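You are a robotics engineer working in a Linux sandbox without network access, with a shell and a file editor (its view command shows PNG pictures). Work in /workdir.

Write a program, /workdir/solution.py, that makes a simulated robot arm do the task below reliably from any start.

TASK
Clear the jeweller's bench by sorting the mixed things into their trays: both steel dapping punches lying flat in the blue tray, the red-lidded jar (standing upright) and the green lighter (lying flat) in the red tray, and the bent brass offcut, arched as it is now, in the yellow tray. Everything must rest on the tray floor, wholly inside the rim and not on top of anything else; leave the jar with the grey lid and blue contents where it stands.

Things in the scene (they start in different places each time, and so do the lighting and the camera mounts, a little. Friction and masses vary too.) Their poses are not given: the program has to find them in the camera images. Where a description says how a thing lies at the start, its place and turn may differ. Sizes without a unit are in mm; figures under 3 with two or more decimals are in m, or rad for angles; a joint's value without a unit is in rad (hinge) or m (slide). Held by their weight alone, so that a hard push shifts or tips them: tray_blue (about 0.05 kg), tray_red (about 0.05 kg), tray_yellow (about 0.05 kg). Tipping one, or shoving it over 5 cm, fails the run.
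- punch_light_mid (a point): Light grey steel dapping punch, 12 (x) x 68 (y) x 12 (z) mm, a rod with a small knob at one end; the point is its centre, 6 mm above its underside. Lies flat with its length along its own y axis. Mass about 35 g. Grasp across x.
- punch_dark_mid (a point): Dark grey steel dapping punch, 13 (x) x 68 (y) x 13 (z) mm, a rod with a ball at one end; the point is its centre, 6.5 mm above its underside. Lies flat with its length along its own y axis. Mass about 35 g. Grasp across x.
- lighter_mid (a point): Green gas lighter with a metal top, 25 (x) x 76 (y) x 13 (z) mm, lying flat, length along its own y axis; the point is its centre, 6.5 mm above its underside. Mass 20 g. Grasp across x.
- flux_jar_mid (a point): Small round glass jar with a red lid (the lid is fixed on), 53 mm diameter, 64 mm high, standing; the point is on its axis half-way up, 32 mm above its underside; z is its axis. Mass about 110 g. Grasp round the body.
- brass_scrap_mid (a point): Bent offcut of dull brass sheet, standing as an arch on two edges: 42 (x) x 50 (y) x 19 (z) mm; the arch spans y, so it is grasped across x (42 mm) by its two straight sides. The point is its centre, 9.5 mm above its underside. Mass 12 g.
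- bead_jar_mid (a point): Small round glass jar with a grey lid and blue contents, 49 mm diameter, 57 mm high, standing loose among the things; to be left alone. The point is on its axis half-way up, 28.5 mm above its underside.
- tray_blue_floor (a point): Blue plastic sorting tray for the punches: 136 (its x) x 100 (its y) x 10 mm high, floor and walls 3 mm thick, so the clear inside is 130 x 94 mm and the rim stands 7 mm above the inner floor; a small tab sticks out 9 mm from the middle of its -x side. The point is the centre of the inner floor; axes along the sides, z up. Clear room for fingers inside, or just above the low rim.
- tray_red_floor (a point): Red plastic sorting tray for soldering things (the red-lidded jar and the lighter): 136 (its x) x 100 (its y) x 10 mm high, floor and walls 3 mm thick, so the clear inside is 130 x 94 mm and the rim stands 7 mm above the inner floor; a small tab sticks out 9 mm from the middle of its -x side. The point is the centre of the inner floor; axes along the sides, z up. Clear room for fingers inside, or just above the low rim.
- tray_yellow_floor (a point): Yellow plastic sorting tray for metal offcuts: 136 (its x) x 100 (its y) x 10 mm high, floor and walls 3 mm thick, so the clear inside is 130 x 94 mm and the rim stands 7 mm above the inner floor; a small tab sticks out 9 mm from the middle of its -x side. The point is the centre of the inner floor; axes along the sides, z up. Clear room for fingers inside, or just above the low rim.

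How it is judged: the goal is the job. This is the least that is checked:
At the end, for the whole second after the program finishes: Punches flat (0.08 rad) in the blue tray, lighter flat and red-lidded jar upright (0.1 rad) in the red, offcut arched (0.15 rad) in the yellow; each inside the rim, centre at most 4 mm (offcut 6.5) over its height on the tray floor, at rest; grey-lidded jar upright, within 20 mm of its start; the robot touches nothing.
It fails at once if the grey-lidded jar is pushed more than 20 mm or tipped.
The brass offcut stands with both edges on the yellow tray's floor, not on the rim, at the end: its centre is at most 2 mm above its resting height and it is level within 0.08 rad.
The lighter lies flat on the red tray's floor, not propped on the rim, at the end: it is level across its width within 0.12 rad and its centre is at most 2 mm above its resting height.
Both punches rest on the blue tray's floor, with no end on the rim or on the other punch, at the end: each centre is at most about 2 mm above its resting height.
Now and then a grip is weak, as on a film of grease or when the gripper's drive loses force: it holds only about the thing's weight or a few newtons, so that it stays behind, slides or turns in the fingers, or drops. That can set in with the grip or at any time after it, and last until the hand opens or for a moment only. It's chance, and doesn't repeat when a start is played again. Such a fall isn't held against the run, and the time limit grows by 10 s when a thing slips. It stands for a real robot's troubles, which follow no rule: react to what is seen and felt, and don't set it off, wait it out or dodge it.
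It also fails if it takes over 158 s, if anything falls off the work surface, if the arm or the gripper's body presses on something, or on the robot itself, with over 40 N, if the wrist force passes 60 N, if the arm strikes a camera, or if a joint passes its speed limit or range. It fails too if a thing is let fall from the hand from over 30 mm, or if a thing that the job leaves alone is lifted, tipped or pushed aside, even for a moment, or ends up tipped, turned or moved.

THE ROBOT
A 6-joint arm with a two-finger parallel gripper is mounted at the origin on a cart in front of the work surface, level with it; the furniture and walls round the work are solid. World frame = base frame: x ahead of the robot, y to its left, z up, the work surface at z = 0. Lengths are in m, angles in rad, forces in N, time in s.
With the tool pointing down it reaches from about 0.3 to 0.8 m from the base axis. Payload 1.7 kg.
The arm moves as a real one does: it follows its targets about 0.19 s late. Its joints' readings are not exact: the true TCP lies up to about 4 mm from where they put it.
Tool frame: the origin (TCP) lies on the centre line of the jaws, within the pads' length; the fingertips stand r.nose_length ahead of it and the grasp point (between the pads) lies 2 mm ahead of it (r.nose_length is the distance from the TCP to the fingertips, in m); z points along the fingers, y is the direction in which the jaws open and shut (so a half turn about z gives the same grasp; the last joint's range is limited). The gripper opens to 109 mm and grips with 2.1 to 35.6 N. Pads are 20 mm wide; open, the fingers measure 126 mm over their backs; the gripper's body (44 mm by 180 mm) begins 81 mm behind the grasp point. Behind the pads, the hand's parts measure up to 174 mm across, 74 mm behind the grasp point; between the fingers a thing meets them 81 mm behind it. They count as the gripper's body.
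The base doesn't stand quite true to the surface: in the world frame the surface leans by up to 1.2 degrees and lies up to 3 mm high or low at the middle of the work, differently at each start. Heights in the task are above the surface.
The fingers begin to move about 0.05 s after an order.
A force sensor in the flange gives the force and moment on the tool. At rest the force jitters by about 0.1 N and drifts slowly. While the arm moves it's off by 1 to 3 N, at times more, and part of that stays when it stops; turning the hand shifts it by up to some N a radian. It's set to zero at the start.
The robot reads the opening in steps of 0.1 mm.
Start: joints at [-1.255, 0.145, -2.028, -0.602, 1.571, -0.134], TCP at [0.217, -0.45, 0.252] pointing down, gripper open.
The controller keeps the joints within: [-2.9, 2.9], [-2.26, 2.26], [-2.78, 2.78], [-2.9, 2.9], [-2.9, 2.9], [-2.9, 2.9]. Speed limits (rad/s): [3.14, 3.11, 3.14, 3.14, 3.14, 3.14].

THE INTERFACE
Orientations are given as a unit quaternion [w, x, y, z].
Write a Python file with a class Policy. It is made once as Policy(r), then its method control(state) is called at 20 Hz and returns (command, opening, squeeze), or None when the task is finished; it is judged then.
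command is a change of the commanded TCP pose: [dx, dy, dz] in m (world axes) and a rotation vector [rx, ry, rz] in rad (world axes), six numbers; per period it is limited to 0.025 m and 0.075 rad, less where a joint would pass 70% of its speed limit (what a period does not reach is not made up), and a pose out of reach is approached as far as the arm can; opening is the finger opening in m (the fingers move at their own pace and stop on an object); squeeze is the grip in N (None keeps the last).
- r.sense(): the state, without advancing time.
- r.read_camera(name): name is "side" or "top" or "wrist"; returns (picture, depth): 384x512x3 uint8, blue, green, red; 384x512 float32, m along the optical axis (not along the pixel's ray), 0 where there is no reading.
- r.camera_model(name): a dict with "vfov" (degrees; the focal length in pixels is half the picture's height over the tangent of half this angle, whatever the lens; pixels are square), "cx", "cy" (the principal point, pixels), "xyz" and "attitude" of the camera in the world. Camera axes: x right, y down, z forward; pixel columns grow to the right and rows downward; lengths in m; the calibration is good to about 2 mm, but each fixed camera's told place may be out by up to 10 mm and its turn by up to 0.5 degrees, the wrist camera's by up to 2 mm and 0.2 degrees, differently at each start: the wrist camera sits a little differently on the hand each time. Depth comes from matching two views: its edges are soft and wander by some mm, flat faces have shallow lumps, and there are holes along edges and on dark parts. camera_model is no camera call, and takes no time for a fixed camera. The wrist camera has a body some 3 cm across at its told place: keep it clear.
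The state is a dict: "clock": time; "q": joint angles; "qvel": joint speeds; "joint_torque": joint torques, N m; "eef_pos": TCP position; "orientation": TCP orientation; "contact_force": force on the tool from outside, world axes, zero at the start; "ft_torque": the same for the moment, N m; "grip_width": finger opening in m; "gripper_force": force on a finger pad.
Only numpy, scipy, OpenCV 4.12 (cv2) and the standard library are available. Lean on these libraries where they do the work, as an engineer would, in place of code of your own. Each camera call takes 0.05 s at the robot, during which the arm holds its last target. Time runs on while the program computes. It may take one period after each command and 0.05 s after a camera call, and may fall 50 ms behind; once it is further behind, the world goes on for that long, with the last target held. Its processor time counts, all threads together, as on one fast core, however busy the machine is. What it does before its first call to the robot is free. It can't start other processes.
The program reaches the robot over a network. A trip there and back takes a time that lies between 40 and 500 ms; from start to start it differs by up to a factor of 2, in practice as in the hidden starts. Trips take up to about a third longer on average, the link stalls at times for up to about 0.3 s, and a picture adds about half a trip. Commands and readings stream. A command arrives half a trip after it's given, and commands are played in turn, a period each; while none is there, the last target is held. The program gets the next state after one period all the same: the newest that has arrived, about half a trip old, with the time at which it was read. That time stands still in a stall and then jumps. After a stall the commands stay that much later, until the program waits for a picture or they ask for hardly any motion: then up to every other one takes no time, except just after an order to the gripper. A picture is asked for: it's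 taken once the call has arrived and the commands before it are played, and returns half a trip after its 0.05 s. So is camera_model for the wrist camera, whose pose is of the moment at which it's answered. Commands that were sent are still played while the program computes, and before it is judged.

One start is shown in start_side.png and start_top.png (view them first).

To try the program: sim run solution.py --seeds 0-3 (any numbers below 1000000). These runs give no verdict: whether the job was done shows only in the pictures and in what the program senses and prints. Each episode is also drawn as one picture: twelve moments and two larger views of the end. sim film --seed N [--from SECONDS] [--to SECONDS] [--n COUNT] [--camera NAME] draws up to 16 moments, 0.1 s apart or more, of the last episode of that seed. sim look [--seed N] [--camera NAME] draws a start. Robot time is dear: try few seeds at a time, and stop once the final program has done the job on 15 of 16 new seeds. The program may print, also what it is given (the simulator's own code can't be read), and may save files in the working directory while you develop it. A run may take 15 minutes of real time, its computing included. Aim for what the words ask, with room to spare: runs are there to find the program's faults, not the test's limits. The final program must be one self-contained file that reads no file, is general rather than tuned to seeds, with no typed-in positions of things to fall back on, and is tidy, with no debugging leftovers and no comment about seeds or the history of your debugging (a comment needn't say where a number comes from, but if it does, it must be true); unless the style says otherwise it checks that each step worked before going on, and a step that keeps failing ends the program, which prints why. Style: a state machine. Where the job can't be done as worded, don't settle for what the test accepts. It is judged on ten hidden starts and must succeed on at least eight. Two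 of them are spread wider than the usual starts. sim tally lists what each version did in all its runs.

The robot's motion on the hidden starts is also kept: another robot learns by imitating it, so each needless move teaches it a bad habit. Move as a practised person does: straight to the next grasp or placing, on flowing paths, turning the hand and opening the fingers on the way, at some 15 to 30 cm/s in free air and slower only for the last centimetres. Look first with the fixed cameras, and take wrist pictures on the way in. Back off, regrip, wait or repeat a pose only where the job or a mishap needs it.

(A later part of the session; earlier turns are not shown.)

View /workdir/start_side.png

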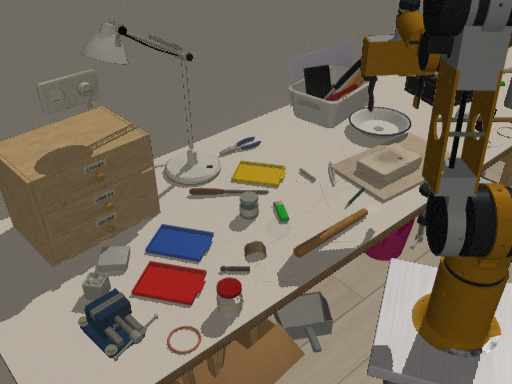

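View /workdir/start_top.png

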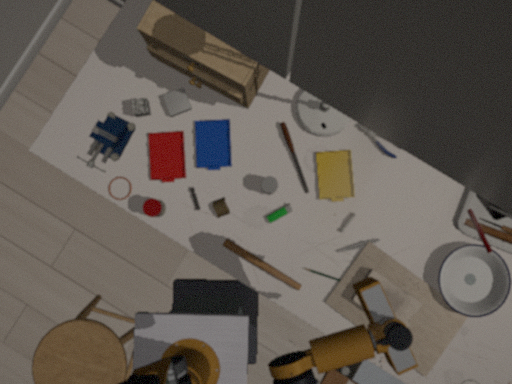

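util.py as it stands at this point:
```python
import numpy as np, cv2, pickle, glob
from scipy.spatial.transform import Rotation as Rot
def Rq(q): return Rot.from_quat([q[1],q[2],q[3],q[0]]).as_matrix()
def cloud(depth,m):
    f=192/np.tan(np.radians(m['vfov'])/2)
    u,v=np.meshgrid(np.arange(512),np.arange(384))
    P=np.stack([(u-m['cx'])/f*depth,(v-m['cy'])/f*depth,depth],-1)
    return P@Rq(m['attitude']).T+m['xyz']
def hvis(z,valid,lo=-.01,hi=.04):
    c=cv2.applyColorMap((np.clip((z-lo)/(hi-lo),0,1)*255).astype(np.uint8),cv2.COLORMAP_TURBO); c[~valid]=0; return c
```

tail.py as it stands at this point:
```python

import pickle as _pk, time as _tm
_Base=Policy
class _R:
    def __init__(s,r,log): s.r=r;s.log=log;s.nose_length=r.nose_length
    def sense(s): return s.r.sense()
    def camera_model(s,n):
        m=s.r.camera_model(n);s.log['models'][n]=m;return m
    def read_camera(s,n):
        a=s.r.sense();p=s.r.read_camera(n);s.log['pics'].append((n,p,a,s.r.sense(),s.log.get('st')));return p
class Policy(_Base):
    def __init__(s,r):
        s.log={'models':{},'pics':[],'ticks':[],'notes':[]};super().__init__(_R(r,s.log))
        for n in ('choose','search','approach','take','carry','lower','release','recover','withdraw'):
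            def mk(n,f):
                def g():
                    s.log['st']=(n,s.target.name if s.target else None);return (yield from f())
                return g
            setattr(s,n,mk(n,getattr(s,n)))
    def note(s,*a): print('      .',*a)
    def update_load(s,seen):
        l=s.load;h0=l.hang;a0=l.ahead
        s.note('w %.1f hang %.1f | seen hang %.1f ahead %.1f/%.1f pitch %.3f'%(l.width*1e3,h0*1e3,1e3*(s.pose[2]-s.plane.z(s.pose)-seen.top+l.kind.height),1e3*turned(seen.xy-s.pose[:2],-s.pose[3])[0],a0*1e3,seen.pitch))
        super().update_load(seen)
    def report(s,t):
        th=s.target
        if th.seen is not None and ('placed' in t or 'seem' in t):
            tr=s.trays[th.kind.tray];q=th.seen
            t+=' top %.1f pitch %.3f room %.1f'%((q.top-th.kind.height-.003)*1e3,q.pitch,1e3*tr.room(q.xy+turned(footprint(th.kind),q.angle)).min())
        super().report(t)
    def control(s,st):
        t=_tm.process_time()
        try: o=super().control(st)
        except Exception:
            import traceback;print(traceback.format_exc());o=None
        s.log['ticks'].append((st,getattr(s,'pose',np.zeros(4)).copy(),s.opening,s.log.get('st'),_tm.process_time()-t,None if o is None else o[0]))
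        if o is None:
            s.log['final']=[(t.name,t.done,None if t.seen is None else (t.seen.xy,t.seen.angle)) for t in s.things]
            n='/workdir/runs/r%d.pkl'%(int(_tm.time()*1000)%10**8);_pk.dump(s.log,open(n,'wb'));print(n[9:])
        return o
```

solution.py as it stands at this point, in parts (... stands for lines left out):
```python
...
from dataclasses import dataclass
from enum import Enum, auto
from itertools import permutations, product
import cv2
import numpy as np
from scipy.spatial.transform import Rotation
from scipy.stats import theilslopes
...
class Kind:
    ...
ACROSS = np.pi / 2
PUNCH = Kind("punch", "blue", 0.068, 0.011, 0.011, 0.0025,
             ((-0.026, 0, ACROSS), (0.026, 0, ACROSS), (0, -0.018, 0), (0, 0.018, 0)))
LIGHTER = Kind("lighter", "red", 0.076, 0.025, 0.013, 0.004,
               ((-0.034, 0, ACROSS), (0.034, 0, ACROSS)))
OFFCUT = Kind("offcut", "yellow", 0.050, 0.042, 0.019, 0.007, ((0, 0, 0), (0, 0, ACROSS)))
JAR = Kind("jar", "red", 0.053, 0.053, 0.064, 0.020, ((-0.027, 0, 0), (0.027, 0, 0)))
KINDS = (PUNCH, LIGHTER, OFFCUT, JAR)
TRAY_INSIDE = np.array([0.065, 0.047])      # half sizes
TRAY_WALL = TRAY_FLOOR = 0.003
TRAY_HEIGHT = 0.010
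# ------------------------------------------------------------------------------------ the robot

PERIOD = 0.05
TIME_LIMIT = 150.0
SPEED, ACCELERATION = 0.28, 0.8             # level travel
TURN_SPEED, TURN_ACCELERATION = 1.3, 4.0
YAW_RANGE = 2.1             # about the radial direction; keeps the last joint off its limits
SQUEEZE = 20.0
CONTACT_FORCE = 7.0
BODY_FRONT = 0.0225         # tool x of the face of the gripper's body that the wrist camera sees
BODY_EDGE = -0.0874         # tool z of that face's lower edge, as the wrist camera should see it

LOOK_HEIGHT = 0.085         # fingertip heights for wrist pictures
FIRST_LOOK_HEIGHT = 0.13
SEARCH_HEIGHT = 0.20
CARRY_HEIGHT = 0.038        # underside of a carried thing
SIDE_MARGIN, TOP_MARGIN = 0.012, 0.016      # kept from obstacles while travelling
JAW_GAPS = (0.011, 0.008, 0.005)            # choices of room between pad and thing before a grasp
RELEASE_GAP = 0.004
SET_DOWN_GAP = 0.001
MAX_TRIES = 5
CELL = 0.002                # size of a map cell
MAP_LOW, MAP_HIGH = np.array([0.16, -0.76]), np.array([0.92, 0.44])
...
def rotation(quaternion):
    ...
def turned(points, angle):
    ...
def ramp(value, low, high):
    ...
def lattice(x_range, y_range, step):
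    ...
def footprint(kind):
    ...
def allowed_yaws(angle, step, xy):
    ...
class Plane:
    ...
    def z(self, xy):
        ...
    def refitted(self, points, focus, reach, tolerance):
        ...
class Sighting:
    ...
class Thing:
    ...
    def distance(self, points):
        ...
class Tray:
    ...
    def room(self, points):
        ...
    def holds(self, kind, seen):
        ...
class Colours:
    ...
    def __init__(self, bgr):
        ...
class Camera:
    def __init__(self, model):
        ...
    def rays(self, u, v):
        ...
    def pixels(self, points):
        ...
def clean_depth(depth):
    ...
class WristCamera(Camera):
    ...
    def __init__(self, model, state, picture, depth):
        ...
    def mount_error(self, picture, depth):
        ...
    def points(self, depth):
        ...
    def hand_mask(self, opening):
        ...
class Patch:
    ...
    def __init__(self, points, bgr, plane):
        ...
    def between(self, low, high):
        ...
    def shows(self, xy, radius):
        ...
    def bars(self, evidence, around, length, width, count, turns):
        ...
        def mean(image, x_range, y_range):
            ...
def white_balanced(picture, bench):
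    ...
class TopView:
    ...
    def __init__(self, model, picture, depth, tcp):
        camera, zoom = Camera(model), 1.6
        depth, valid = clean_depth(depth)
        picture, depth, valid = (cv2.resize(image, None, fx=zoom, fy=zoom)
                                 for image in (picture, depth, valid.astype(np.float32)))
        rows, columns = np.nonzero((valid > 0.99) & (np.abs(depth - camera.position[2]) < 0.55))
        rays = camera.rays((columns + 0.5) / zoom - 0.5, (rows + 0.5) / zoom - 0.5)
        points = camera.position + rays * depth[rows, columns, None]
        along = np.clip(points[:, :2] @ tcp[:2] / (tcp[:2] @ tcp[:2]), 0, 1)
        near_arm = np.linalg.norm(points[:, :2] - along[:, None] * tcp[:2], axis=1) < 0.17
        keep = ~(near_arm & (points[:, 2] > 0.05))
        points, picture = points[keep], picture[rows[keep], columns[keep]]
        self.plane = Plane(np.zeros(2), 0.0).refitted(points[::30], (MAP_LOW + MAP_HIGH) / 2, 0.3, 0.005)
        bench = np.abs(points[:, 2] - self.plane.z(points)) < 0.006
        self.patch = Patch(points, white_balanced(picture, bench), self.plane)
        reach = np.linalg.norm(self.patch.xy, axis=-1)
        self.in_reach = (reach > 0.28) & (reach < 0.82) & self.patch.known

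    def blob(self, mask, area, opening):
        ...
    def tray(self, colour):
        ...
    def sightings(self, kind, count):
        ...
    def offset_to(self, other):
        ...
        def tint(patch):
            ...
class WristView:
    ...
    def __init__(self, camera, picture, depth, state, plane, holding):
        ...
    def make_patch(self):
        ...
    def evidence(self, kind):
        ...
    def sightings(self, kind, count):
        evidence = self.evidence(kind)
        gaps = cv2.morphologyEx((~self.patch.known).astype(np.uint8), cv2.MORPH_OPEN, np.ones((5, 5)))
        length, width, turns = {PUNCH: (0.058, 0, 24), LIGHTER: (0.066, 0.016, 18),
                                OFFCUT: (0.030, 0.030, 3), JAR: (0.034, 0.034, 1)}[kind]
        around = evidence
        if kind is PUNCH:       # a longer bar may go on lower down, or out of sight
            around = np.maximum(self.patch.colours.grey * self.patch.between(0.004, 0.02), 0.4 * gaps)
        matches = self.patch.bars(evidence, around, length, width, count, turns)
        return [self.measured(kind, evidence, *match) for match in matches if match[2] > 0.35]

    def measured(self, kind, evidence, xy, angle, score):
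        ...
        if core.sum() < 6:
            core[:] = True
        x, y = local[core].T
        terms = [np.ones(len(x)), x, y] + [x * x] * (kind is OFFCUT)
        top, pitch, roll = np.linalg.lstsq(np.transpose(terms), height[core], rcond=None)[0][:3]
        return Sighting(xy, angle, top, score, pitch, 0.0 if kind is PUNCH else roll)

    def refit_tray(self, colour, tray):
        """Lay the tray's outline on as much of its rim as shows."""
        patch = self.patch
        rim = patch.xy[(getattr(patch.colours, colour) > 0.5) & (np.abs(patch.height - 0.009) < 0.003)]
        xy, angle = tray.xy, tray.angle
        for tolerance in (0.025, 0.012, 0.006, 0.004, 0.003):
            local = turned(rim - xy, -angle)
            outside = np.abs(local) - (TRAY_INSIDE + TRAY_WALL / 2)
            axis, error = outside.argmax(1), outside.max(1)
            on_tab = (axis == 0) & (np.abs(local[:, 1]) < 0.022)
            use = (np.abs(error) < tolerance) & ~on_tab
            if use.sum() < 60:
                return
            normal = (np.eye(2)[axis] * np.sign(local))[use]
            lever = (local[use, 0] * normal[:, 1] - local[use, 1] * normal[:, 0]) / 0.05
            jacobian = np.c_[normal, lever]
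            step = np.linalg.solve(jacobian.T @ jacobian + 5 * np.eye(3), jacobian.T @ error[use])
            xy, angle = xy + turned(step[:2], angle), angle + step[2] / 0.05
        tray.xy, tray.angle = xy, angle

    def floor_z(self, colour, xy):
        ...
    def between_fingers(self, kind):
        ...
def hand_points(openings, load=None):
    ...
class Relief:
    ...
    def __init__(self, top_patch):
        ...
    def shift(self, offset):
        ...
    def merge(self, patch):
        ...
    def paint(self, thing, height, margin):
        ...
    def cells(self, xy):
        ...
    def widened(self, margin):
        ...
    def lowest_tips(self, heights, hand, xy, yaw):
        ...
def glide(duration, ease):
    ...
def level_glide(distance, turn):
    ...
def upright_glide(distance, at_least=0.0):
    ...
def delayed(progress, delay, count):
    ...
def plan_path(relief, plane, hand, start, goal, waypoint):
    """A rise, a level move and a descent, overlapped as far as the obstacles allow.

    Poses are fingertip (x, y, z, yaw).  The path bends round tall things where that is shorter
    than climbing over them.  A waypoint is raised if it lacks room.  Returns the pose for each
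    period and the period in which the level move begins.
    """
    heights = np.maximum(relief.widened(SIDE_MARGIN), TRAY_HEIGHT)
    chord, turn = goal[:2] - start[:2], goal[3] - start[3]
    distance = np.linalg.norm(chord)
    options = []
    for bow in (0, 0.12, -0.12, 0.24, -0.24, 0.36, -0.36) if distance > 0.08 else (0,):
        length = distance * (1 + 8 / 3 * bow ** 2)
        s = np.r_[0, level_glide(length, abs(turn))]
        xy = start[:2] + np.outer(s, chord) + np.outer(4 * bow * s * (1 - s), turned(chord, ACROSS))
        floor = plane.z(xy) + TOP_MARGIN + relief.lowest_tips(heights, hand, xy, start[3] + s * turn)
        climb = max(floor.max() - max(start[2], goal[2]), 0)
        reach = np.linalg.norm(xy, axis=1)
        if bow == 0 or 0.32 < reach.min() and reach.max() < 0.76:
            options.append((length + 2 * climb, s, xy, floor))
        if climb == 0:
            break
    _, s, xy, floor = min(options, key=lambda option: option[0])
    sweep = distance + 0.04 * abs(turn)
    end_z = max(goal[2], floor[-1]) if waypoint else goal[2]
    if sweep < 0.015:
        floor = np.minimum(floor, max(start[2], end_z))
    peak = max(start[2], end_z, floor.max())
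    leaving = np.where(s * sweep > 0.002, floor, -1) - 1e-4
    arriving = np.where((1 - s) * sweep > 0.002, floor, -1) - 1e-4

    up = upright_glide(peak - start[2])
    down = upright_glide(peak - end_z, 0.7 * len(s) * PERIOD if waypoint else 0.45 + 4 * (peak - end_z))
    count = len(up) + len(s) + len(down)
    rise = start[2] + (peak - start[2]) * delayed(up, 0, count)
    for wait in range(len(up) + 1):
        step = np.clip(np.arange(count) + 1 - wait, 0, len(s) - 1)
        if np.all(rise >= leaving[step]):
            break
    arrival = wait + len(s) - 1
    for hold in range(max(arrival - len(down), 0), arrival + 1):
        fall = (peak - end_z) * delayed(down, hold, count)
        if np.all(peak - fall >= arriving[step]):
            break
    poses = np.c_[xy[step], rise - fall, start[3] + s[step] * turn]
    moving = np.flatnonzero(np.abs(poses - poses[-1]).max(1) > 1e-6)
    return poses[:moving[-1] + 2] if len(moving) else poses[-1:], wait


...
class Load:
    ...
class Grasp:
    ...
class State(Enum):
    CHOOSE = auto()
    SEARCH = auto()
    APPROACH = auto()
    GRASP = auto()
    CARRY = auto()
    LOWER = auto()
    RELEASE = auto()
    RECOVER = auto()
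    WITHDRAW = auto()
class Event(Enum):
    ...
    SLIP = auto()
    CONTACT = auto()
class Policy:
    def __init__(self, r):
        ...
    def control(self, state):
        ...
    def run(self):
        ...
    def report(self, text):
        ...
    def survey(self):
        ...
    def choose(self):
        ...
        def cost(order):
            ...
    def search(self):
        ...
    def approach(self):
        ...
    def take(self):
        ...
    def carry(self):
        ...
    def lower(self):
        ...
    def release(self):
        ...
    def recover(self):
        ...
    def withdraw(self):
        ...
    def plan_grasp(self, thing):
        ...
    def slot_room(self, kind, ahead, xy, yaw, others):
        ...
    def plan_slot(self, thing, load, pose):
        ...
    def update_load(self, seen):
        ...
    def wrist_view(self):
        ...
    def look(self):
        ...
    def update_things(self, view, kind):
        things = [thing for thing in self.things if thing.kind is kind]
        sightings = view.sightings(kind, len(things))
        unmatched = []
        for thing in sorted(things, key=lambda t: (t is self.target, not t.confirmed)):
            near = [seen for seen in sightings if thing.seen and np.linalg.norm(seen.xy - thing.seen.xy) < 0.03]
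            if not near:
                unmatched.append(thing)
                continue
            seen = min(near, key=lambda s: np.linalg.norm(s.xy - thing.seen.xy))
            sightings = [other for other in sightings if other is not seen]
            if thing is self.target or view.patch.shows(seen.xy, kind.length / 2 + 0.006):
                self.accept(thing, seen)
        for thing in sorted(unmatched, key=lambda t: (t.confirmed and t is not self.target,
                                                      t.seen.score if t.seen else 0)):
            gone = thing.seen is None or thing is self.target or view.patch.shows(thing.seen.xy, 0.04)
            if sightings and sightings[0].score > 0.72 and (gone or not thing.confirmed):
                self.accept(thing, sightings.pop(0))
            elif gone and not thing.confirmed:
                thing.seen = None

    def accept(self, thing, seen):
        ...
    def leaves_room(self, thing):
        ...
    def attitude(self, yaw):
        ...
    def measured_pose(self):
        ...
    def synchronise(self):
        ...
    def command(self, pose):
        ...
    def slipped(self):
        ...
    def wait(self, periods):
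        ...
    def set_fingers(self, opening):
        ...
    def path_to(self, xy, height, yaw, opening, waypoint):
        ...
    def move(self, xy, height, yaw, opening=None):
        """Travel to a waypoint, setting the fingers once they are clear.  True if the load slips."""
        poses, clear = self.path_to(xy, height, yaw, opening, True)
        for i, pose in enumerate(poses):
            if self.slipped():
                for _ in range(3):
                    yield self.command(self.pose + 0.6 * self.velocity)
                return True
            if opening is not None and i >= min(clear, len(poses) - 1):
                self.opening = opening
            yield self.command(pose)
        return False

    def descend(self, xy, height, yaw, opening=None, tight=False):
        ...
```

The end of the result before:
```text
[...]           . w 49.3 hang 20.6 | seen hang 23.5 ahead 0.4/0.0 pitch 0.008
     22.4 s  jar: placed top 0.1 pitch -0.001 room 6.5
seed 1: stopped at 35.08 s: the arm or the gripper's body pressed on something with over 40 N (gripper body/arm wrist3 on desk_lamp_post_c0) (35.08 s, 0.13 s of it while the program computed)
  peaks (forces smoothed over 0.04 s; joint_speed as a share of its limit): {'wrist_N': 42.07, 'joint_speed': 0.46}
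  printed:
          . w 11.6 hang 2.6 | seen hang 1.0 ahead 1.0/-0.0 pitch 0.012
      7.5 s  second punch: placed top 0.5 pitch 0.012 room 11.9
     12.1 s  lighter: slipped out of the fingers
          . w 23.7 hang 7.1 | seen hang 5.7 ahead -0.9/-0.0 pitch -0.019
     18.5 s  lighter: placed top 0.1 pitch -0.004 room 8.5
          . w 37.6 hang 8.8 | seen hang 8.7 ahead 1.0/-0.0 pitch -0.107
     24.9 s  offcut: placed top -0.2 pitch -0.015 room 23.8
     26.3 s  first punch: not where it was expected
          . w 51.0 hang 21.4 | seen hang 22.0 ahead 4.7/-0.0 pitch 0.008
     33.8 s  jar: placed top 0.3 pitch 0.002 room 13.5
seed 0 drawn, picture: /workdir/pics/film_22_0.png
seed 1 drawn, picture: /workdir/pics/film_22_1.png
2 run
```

```bash
cd /workdir; sim film --seed 0 --from 21.5 --to 26.7 --n 12 --camera side
```

View /workdir/pics/film_22_0.png

View /workdir/pics/film_22_1.png

```text
picture: /workdir/pics/part_0_0.png
```

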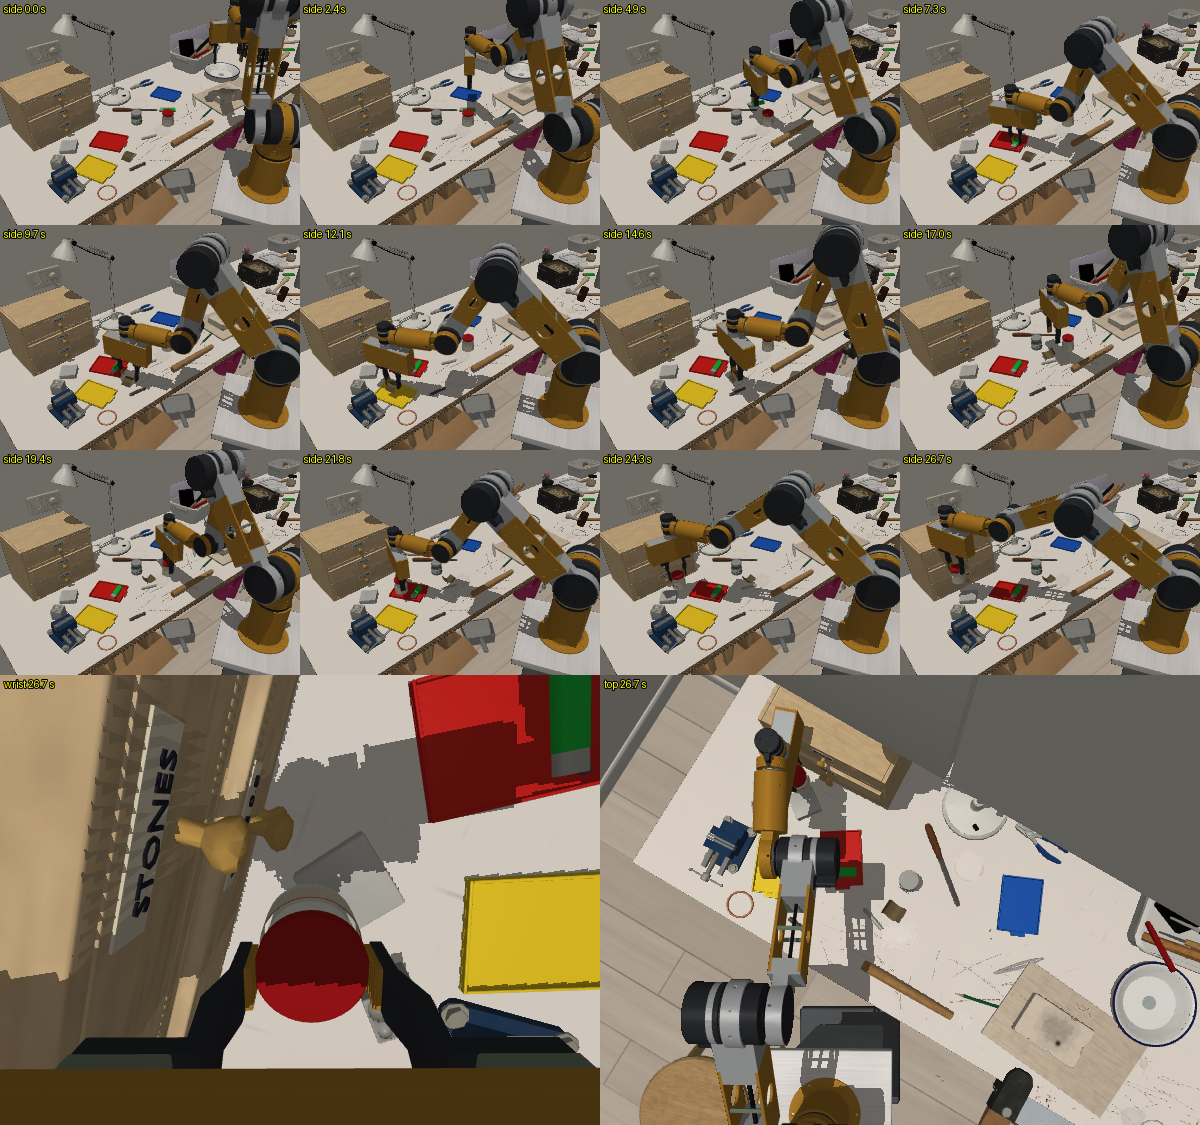

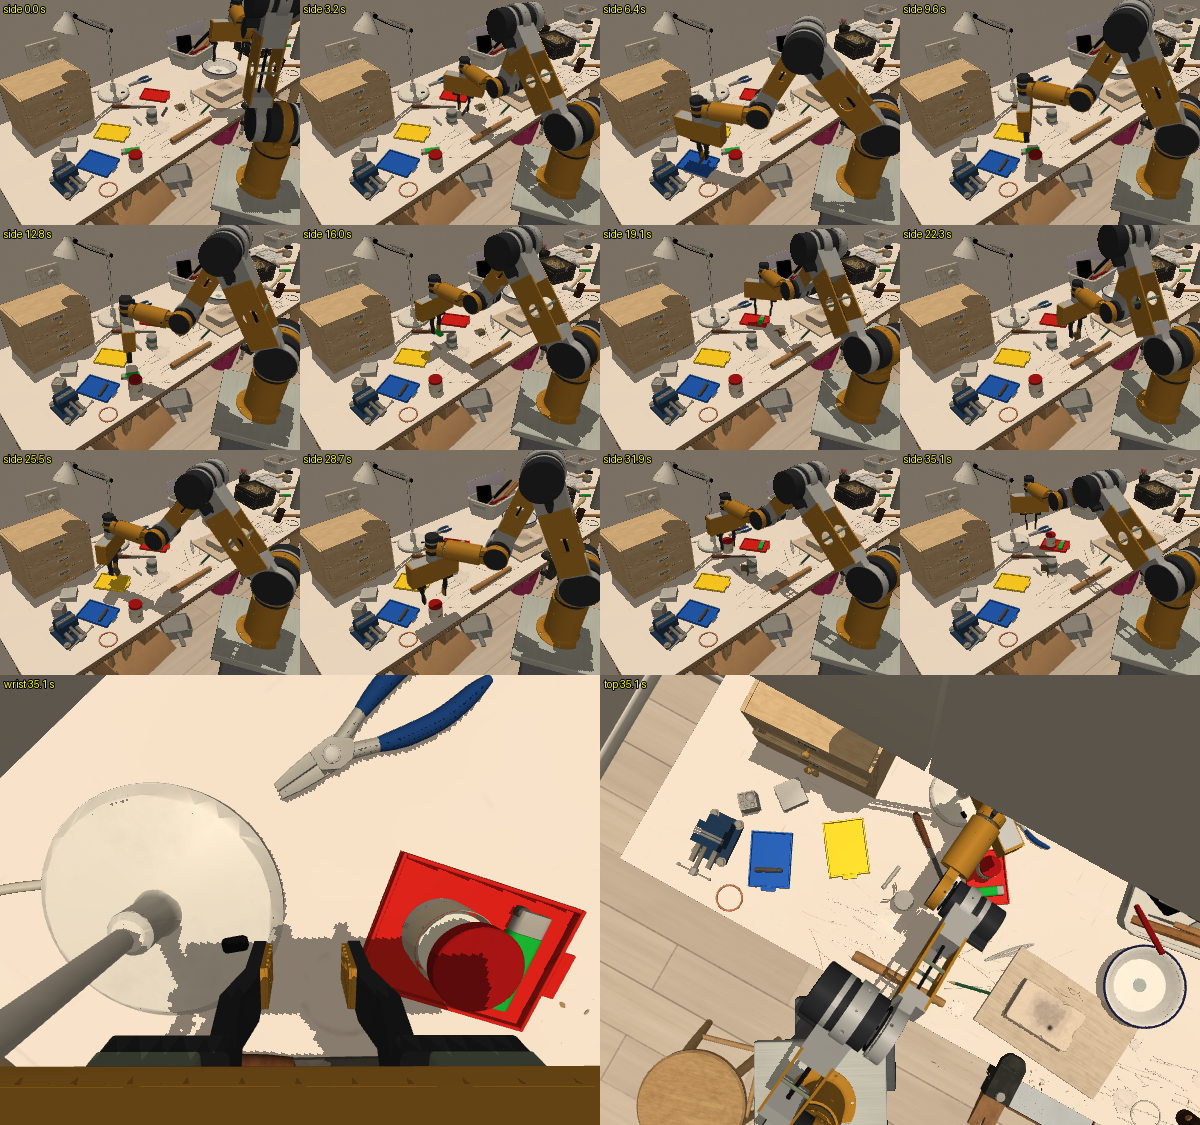

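```bash
cd /workdir; cat > ed4.py <<'E'
s=open('solution.py').read()
def rep(a,b):
    global s
    assert a in s,a
    s=s.replace(a,b)
rep('''    period and the period in which the level move begins.''','''    period and the z at which the hand is clear of what stands round the start.''')
rep("    sweep = distance + 0.04 * abs(turn)\n","    sweep, clear = distance + 0.04 * abs(turn), floor[0] - TOP_MARGIN + 0.003\n")
rep("else poses[-1:], wait","else poses[-1:], clear")
rep('''        for i, pose in enumerate(poses):
            if self.slipped():''','''        for pose in poses:
            if self.slipped():''')
rep('''            if opening is not None and i >= min(clear, len(poses) - 1):
                self.opening = opening
            yield self.command(pose)
        return False
''','''            if opening is not None and self.measured_pose()[2] > clear:
                self.opening = opening
            yield self.command(pose)
        if opening is not None and self.opening != opening:
            yield from self.wait(4)
            yield from self.set_fingers(opening)
        return False
''')
rep("self.patch.between(0.004, 0.02), 0.4","self.patch.between(0.004, 0.035), 0.4")
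rep('''        sightings = view.sightings(kind, len(things))
''','''        sightings = [seen for seen in view.sightings(kind, len(things) + 1) if self.plausible(kind, seen)]
''')
rep('''            elif gone and not thing.confirmed:
                thing.seen = None
''','''            elif thing.seen and view.is_bare(thing):
                thing.seen, thing.confirmed, thing.done = None, False, False

    def plausible(self, kind, seen):
        """Whether a sighting can be a loose thing: at a tray, or on the bench in easy reach."""
        if any(tray.room(seen.xy) > -0.04 for tray in self.trays.values()):
            return seen.top < kind.height + 0.016
        return np.linalg.norm(seen.xy) < EASY_REACH and -0.003 < seen.top - kind.height < 0.006 + 0.008 * (kind is not OFFCUT)
''')
rep('''    def refit_tray(self''','''    def is_bare(self, thing):
        """Whether the place where a thing should be is in plain sight and holds no such thing."""
        place = thing.distance(self.patch.xy) <= 0
        return self.patch.shows(thing.seen.xy, 0.04) and self.evidence(thing.kind)[place].mean() < 0.15

    def refit_tray(self''')
rep("(reach < 0.82)","(reach < EASY_REACH)")
rep("SQUEEZE = 20.0\n","EASY_REACH = 0.70           # loose things are looked for within this radius, and at the trays\nSQUEEZE = 20.0\n")
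rep(" and -0.003 < seen.top - kind.height < 0.006 + 0.008 * (kind is not OFFCUT)"," and abs(seen.top - kind.height) < 0.2 * kind.length")
open('solution.py','w').write(s)
t=open('tail.py').read()
t=t.replace("s.log['pics'].append((n,p,a,s.r.sense(),s.log.get('st')));return p","_pk.dump(('pic',(n,p,a,s.r.sense(),s.log.get('st'))),s.log['f']);s.log['f'].flush();return p")
t=t.replace("s.log['models'][n]=m;","_pk.dump(('model',(n,m)),s.log['f']);")
t=t.replace("'notes':[]};","'f':open('/workdir/runs/r%d.pkl'%(int(_tm.time()*1000)%10**8),'wb')};print(s.log['f'].name[9:]);")
a=t.index("        s.log['ticks'].append"); 
t=t[:a]+'''        _pk.dump(('tick',(st,getattr(s,'pose',np.zeros(4)).copy(),s.opening,s.log.get('st'),_tm.process_time()-t,None if o is None else o[0],s.plane.z(s.pose) if hasattr(s,'pose') else 0)),s.log['f']);s.log['f'].flush()
        return o
'''
open('tail.py','w').write(t)
E
python3 ed4.py; cat solution.py tail.py > dev.py; sim run dev.py --seeds 0-1
```

```text
seed 0: ran (36.18 s, 0.12 s of it while the program computed)
  peaks (forces smoothed over 0.04 s; joint_speed as a share of its limit): {'wrist_N': 7.46, 'joint_speed': 0.46}
  printed:
    runs/r17327634.pkl
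          . w 23.9 hang 4.1 | seen hang 3.2 ahead -5.1/-0.0 pitch -0.016
      7.6 s  lighter: placed top 0.0 pitch -0.005 room 8.9
          . w 37.8 hang 9.0 | seen hang 8.6 ahead -2.1/0.0 pitch 0.102
     12.9 s  offcut: placed top -0.3 pitch 0.201 room 18.8
          . w 11.6 hang 4.0 | seen hang 2.8 ahead 3.0/0.0 pitch -0.019
     20.2 s  second punch: placed top 0.4 pitch -0.006 room 24.1
          . w 50.8 hang 21.8 | seen hang 21.5 ahead -1.5/-0.0 pitch -0.004
     26.7 s  jar: placed top 0.1 pitch 0.002 room 10.5
          . w 10.4 hang 3.3 | seen hang 3.3 ahead 2.9/-0.0 pitch 0.013
     33.8 s  first punch: placed top -0.5 pitch 0.012 room 21.4
    Done: all five things are in their trays.
seed 1: ran (39.59 s, 0.18 s of it while the program computed)
  peaks (forces smoothed over 0.04 s; joint_speed as a share of its limit): {'wrist_N': 11.06, 'joint_speed': 0.44}
  printed:
    runs/r17328286.pkl
          . w 11.6 hang 2.7 | seen hang 1.3 ahead 1.0/-0.0 pitch 0.007
      7.5 s  second punch: placed top 0.5 pitch 0.012 room 12.2
          . w 23.7 hang 5.3 | seen hang 4.5 ahead 3.1/-0.0 pitch -0.011
     15.4 s  lighter: placed top 0.2 pitch -0.003 room 5.4
          . w 37.6 hang 8.5 | seen hang 8.5 ahead 3.0/-0.0 pitch -0.180
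     20.7 s  offcut: hangs 4 mm lower than it was gripped
     21.8 s  offcut: placed top -0.1 pitch -0.006 room 23.5
     25.2 s  first punch: slipped out of the fingers
          . w 9.9 hang 5.2 | seen hang 5.3 ahead -1.0/-0.0 pitch -0.016
     30.6 s  first punch: placed top -0.4 pitch -0.011 room 6.4
          . w 50.4 hang 21.6 | seen hang 20.5 ahead -1.5/-0.0 pitch -0.001
     37.4 s  jar: placed top 0.4 pitch 0.001 room 10.9
    Done: all five things are in their trays.
seed 0 drawn, picture: /workdir/pics/film_24_0.png
seed 1 drawn, picture: /workdir/pics/film_24_1.png
2 run
```

```bash
cd /workdir; cat > lg.py <<'E'
from util import *
import sys
def load(f):
    o={'pic':[],'tick':[],'model':[]};h=open(f,'rb')
    while True:
        try: k,v=pickle.load(h);o[k].append(v)
        except Exception: break
    o['model']=dict(o['model']);return o
def plot(f):
    L=load(f);T=L['tick'];t=np.array([k[0]['clock'] for k in T]);p=np.array([k[0]['eef_pos'] for k in T]);h=p[:,2]-.014-np.array([k[6] for k in T])
    sp=np.r_[0,0,np.linalg.norm(p[2:]-p[:-2],axis=1)/np.maximum(t[2:]-t[:-2],1e-3)]
    W=1900;im=np.full((1150,W,3),255,np.uint8);X=(t/t[-1]*(W-20)+10)
    def ln(y,y0,sc,c): cv2.polylines(im,[np.c_[X,y0-y*sc].astype(np.int32)],False,c,1,16)
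    for y0,n in((200,'height/opening 1px=1mm'),(380,'speed 0.3=150px'),(480,'Fz,grip force'),(600,'q6')): cv2.line(im,(0,y0),(W,y0),(180,180,180));cv2.putText(im,n,(5,y0-80),0,.4,(0,0,0))
    for s in range(int(t[-1])+1): x=int(s/t[-1]*(W-20)+10);cv2.line(im,(x,0),(x,680),(235,235,235));cv2.putText(im,str(s),(x,690),0,.35,(0,0,0))
    ln(h,200,1000,(200,0,0));ln(np.array([k[0]['grip_width'] for k in T]),200,1000,(0,150,0));ln(sp,380,500,(0,0,200))
    ln(np.array([k[0]['contact_force'][2] for k in T]),480,4,(200,0,0));ln(np.array([k[0]['gripper_force'] for k in T]),480,4,(0,150,0));ln(np.array([k[0]['q'][5] for k in T]),600,35,(0,0,0))
    q=np.c_[900-p[:,1]*1100,1350-p[:,0]*900].astype(np.int32)
    for i in range(len(q)-1): cv2.line(im,tuple(q[i]),tuple(q[i+1]),(0,0,255) if T[i][3] and T[i][3][0]=='carry' else (200,100,0),1,16)
    print('cpu',[(round(k[0]['clock'],1),round(k[4],2)) for k in T if k[4]>.05])
    return im
if __name__=='__main__': cv2.imwrite('m.png',plot(sys.argv[1]))
E
python3 lg.py runs/r17328286.pkl
```

View /workdir/m.png

View /workdir/pics/film_24_1.png

```text
cpu [(0.0, 0.58), (2.1, 0.17), (6.2, 0.13), (7.4, 0.12), (9.9, 0.15), (14.1, 0.15), (15.3, 0.1), (16.7, 0.14), (20.5, 0.15), (21.7, 0.12), (23.1, 0.18), (25.9, 0.16), (29.3, 0.13), (30.4, 0.08), (31.9, 0.12), (36.1, 0.14), (37.2, 0.07)]
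```

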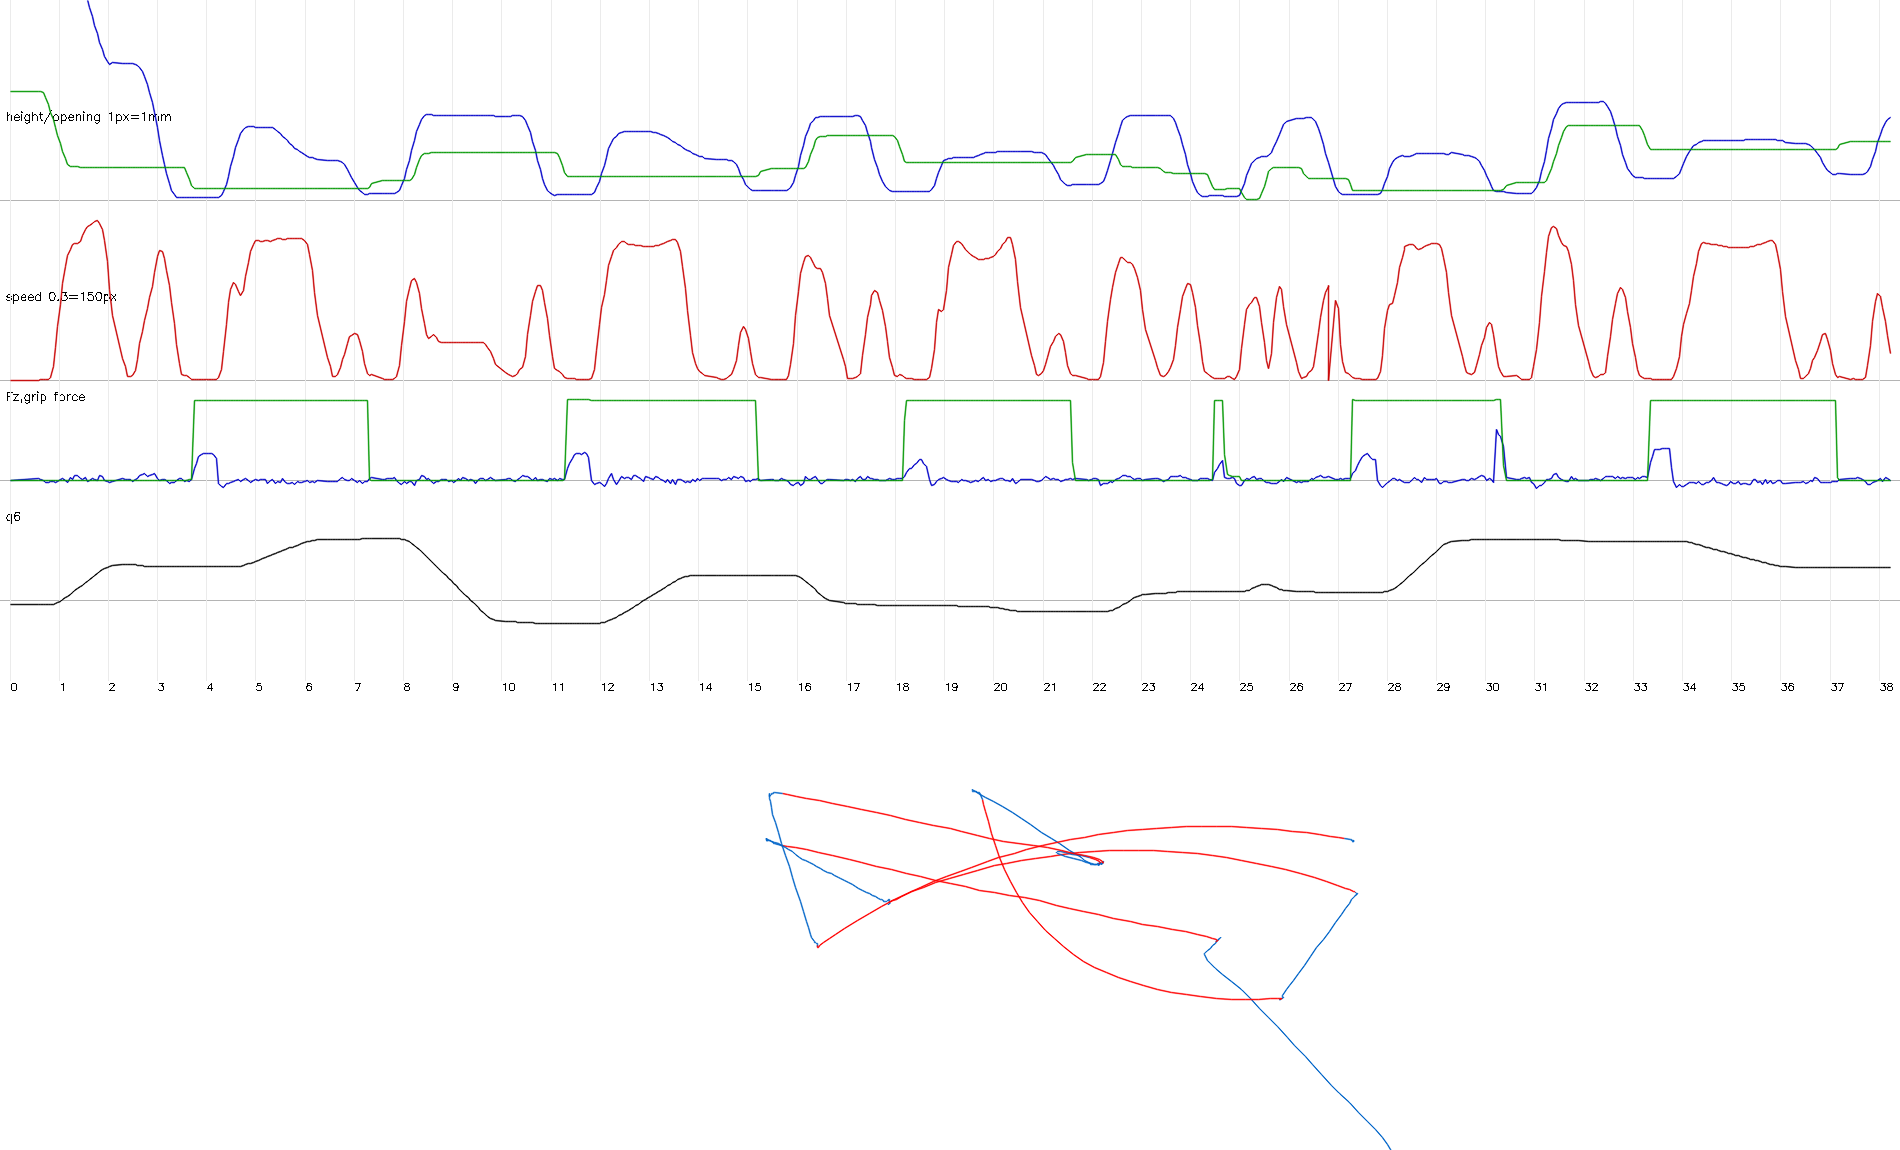

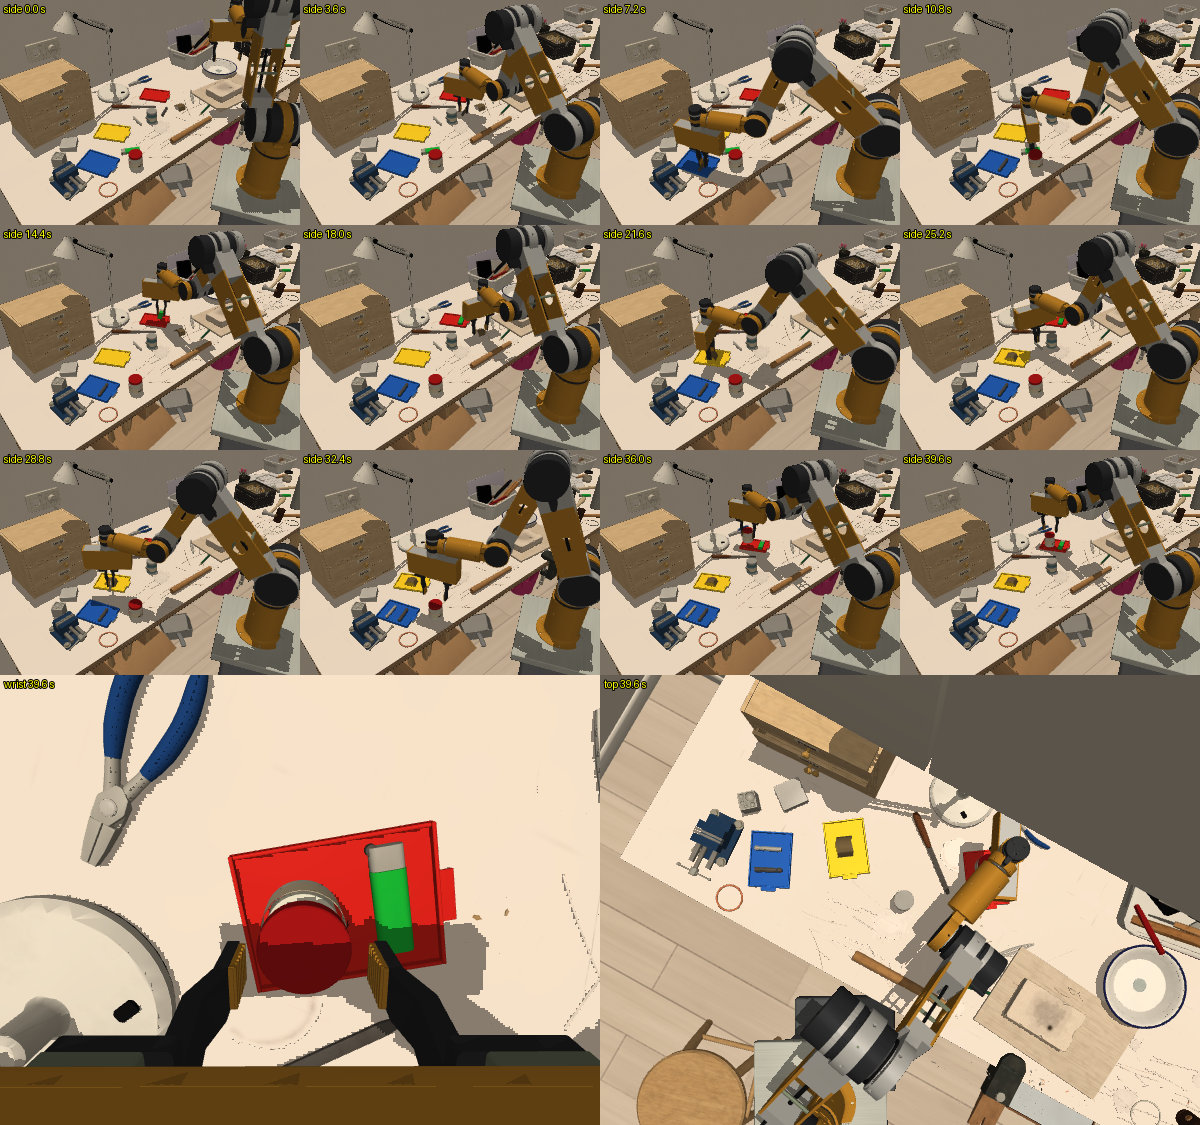

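```bash
cd /workdir; cat > z1.py <<'E'
from lg import *
np.set_printoptions(suppress=True,linewidth=200,precision=1)
for f in sys.argv[1:]:
  L=load(f);T=L['tick'];c=T[0][0]['eef_pos'].copy();C=[]
  for k in T:
    C.append(c.copy())
    if k[5] is not None: c=c+k[5][:3]
  t=np.array([k[0]['clock'] for k in T])
  for n,p,a,b,st in L['pic'][2:]:
    i=max(j for j in range(len(T)) if t[j]<=a['clock']+1e-6)
    print(st,'%.2f %.2f'%(a['clock'],b['clock']-a['clock']),'before',(a['eef_pos']-C[i])*1e3,'after',(b['eef_pos']-C[i])*1e3,'qv %.3f'%abs(b['qvel']).max(), 'next',(T[i+1][0]['eef_pos']-C[i])*1e3)
  print([ (round(k[0]['clock'],2),round((k[0]['eef_pos'][2]-C[i][2])*1e3,1),round(k[0]['grip_width']*1e3),round(k[0]['contact_force'][2])) for i,k in enumerate(T) if 10.9<k[0]['clock']<11.9])
E
python3 z1.py runs/r17328286.pkl
```

```text
('approach', 'second punch') 2.08 0.16 before [-7.4 -3.4  3.2] after [-1.9 -1.   2.3] qv 0.066 next [-1.3 -1.   2.2]
('carry', 'second punch') 6.24 0.17 before [-1.6 -8.5  2.5] after [-0.1 -2.6  1.6] qv 0.031 next [ 0.  -2.2  1.5]
('release', 'second punch') 7.36 0.16 before [ 0.1 -0.5  1.1] after [ 0.4 -0.4  1.4] qv 0.001 next [ 0.4 -0.4  1.4]
('approach', 'lighter') 9.87 0.16 before [2.3 3.5 0.7] after [1.2 1.8 0.7] qv 0.086 next [0.9 1.4 0.7]
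('carry', 'lighter') 14.12 0.18 before [0.7 0.4 1.5] after [0.4 0.  1.1] qv 0.003 next [ 0.3 -0.1  1. ]
('release', 'lighter') 15.26 0.17 before [-0.  -0.5  1. ] after [ 0.1 -0.6  1.1] qv 0.002 next [ 0.1 -0.6  1.2]
('approach', 'offcut') 16.67 0.22 before [ 7.9 -4.4 -0.3] after [ 0.9 -0.4  0. ] qv 0.082 next [ 0.7 -0.3  0.1]
('carry', 'offcut') 20.53 0.18 before [-7.8 -5.3  3.2] after [-1.  -3.   2.5] qv 0.048 next [-0.7 -2.5  2.3]
('release', 'offcut') 21.66 0.16 before [ 0.1 -0.4  1.1] after [ 0.3 -0.5  1.3] qv 0.001 next [ 0.3 -0.5  1.3]
('approach', 'first punch') 23.07 0.17 before [5.6 6.1 0.8] after [1.9 1.8 0.7] qv 0.047 next [1.5 1.4 0.6]
('approach', 'first punch') 25.94 0.16 before [ 0.5  3.9 -3.6] after [-0.1  1.2 -0.4] qv 0.046 next [-0.3  1.  -0.5]
('carry', 'first punch') 29.30 0.16 before [ -0.  -10.1   4.8] after [ 1.  -3.9  4. ] qv 0.089 next [ 0.9 -3.1  3.3]
('release', 'first punch') 30.42 0.17 before [ 1.5 -0.3  2.3] after [ 0.9 -0.3  1. ] qv 0.002 next [ 0.9 -0.3  1. ]
('approach', 'jar') 31.88 0.15 before [5.  3.4 0.1] after [1.1 1.4 0.3] qv 0.044 next [0.7 1.  0.2]
('carry', 'jar') 36.08 0.17 before [1.1 6.4 1.7] after [0.4 1.3 1.4] qv 0.034 next [0.6 1.  1.4]
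('release', 'jar') 37.20 0.17 before [ 0.7 -1.   1.8] after [ 0.5 -0.7  1.5] qv 0.009 next [ 0.4 -0.6  1.4]
[(10.93, np.float64(6.6), 47, 0), (10.97, np.float64(3.8), 47, 0), (11.03, np.float64(1.9), 47, 0), (11.07, np.float64(1.6), 47, 0), (11.12, np.float64(1.9), 46, 0), (11.17, np.float64(2.1), 43, 0), (11.22, np.float64(2.2), 35, 0), (11.28, np.float64(2.1), 27, 0), (11.32, np.float64(2.0), 24, 3), (11.38, np.float64(2.0), 24, 4), (11.43, np.float64(2.0), 24, 5), (11.47, np.float64(2.0), 24, 6), (11.53, np.float64(1.9), 24, 7), (11.57, np.float64(0.7), 24, 7), (11.62, np.float64(-2.3), 24, 6), (11.68, np.float64(-7.6), 24, 7), (11.72, np.float64(-14.9), 24, 7), (11.77, np.float64(-23.7), 24, 6), (11.82, np.float64(-32.7), 24, 0), (11.88, np.float64(-39.7), 24, -1)]
```

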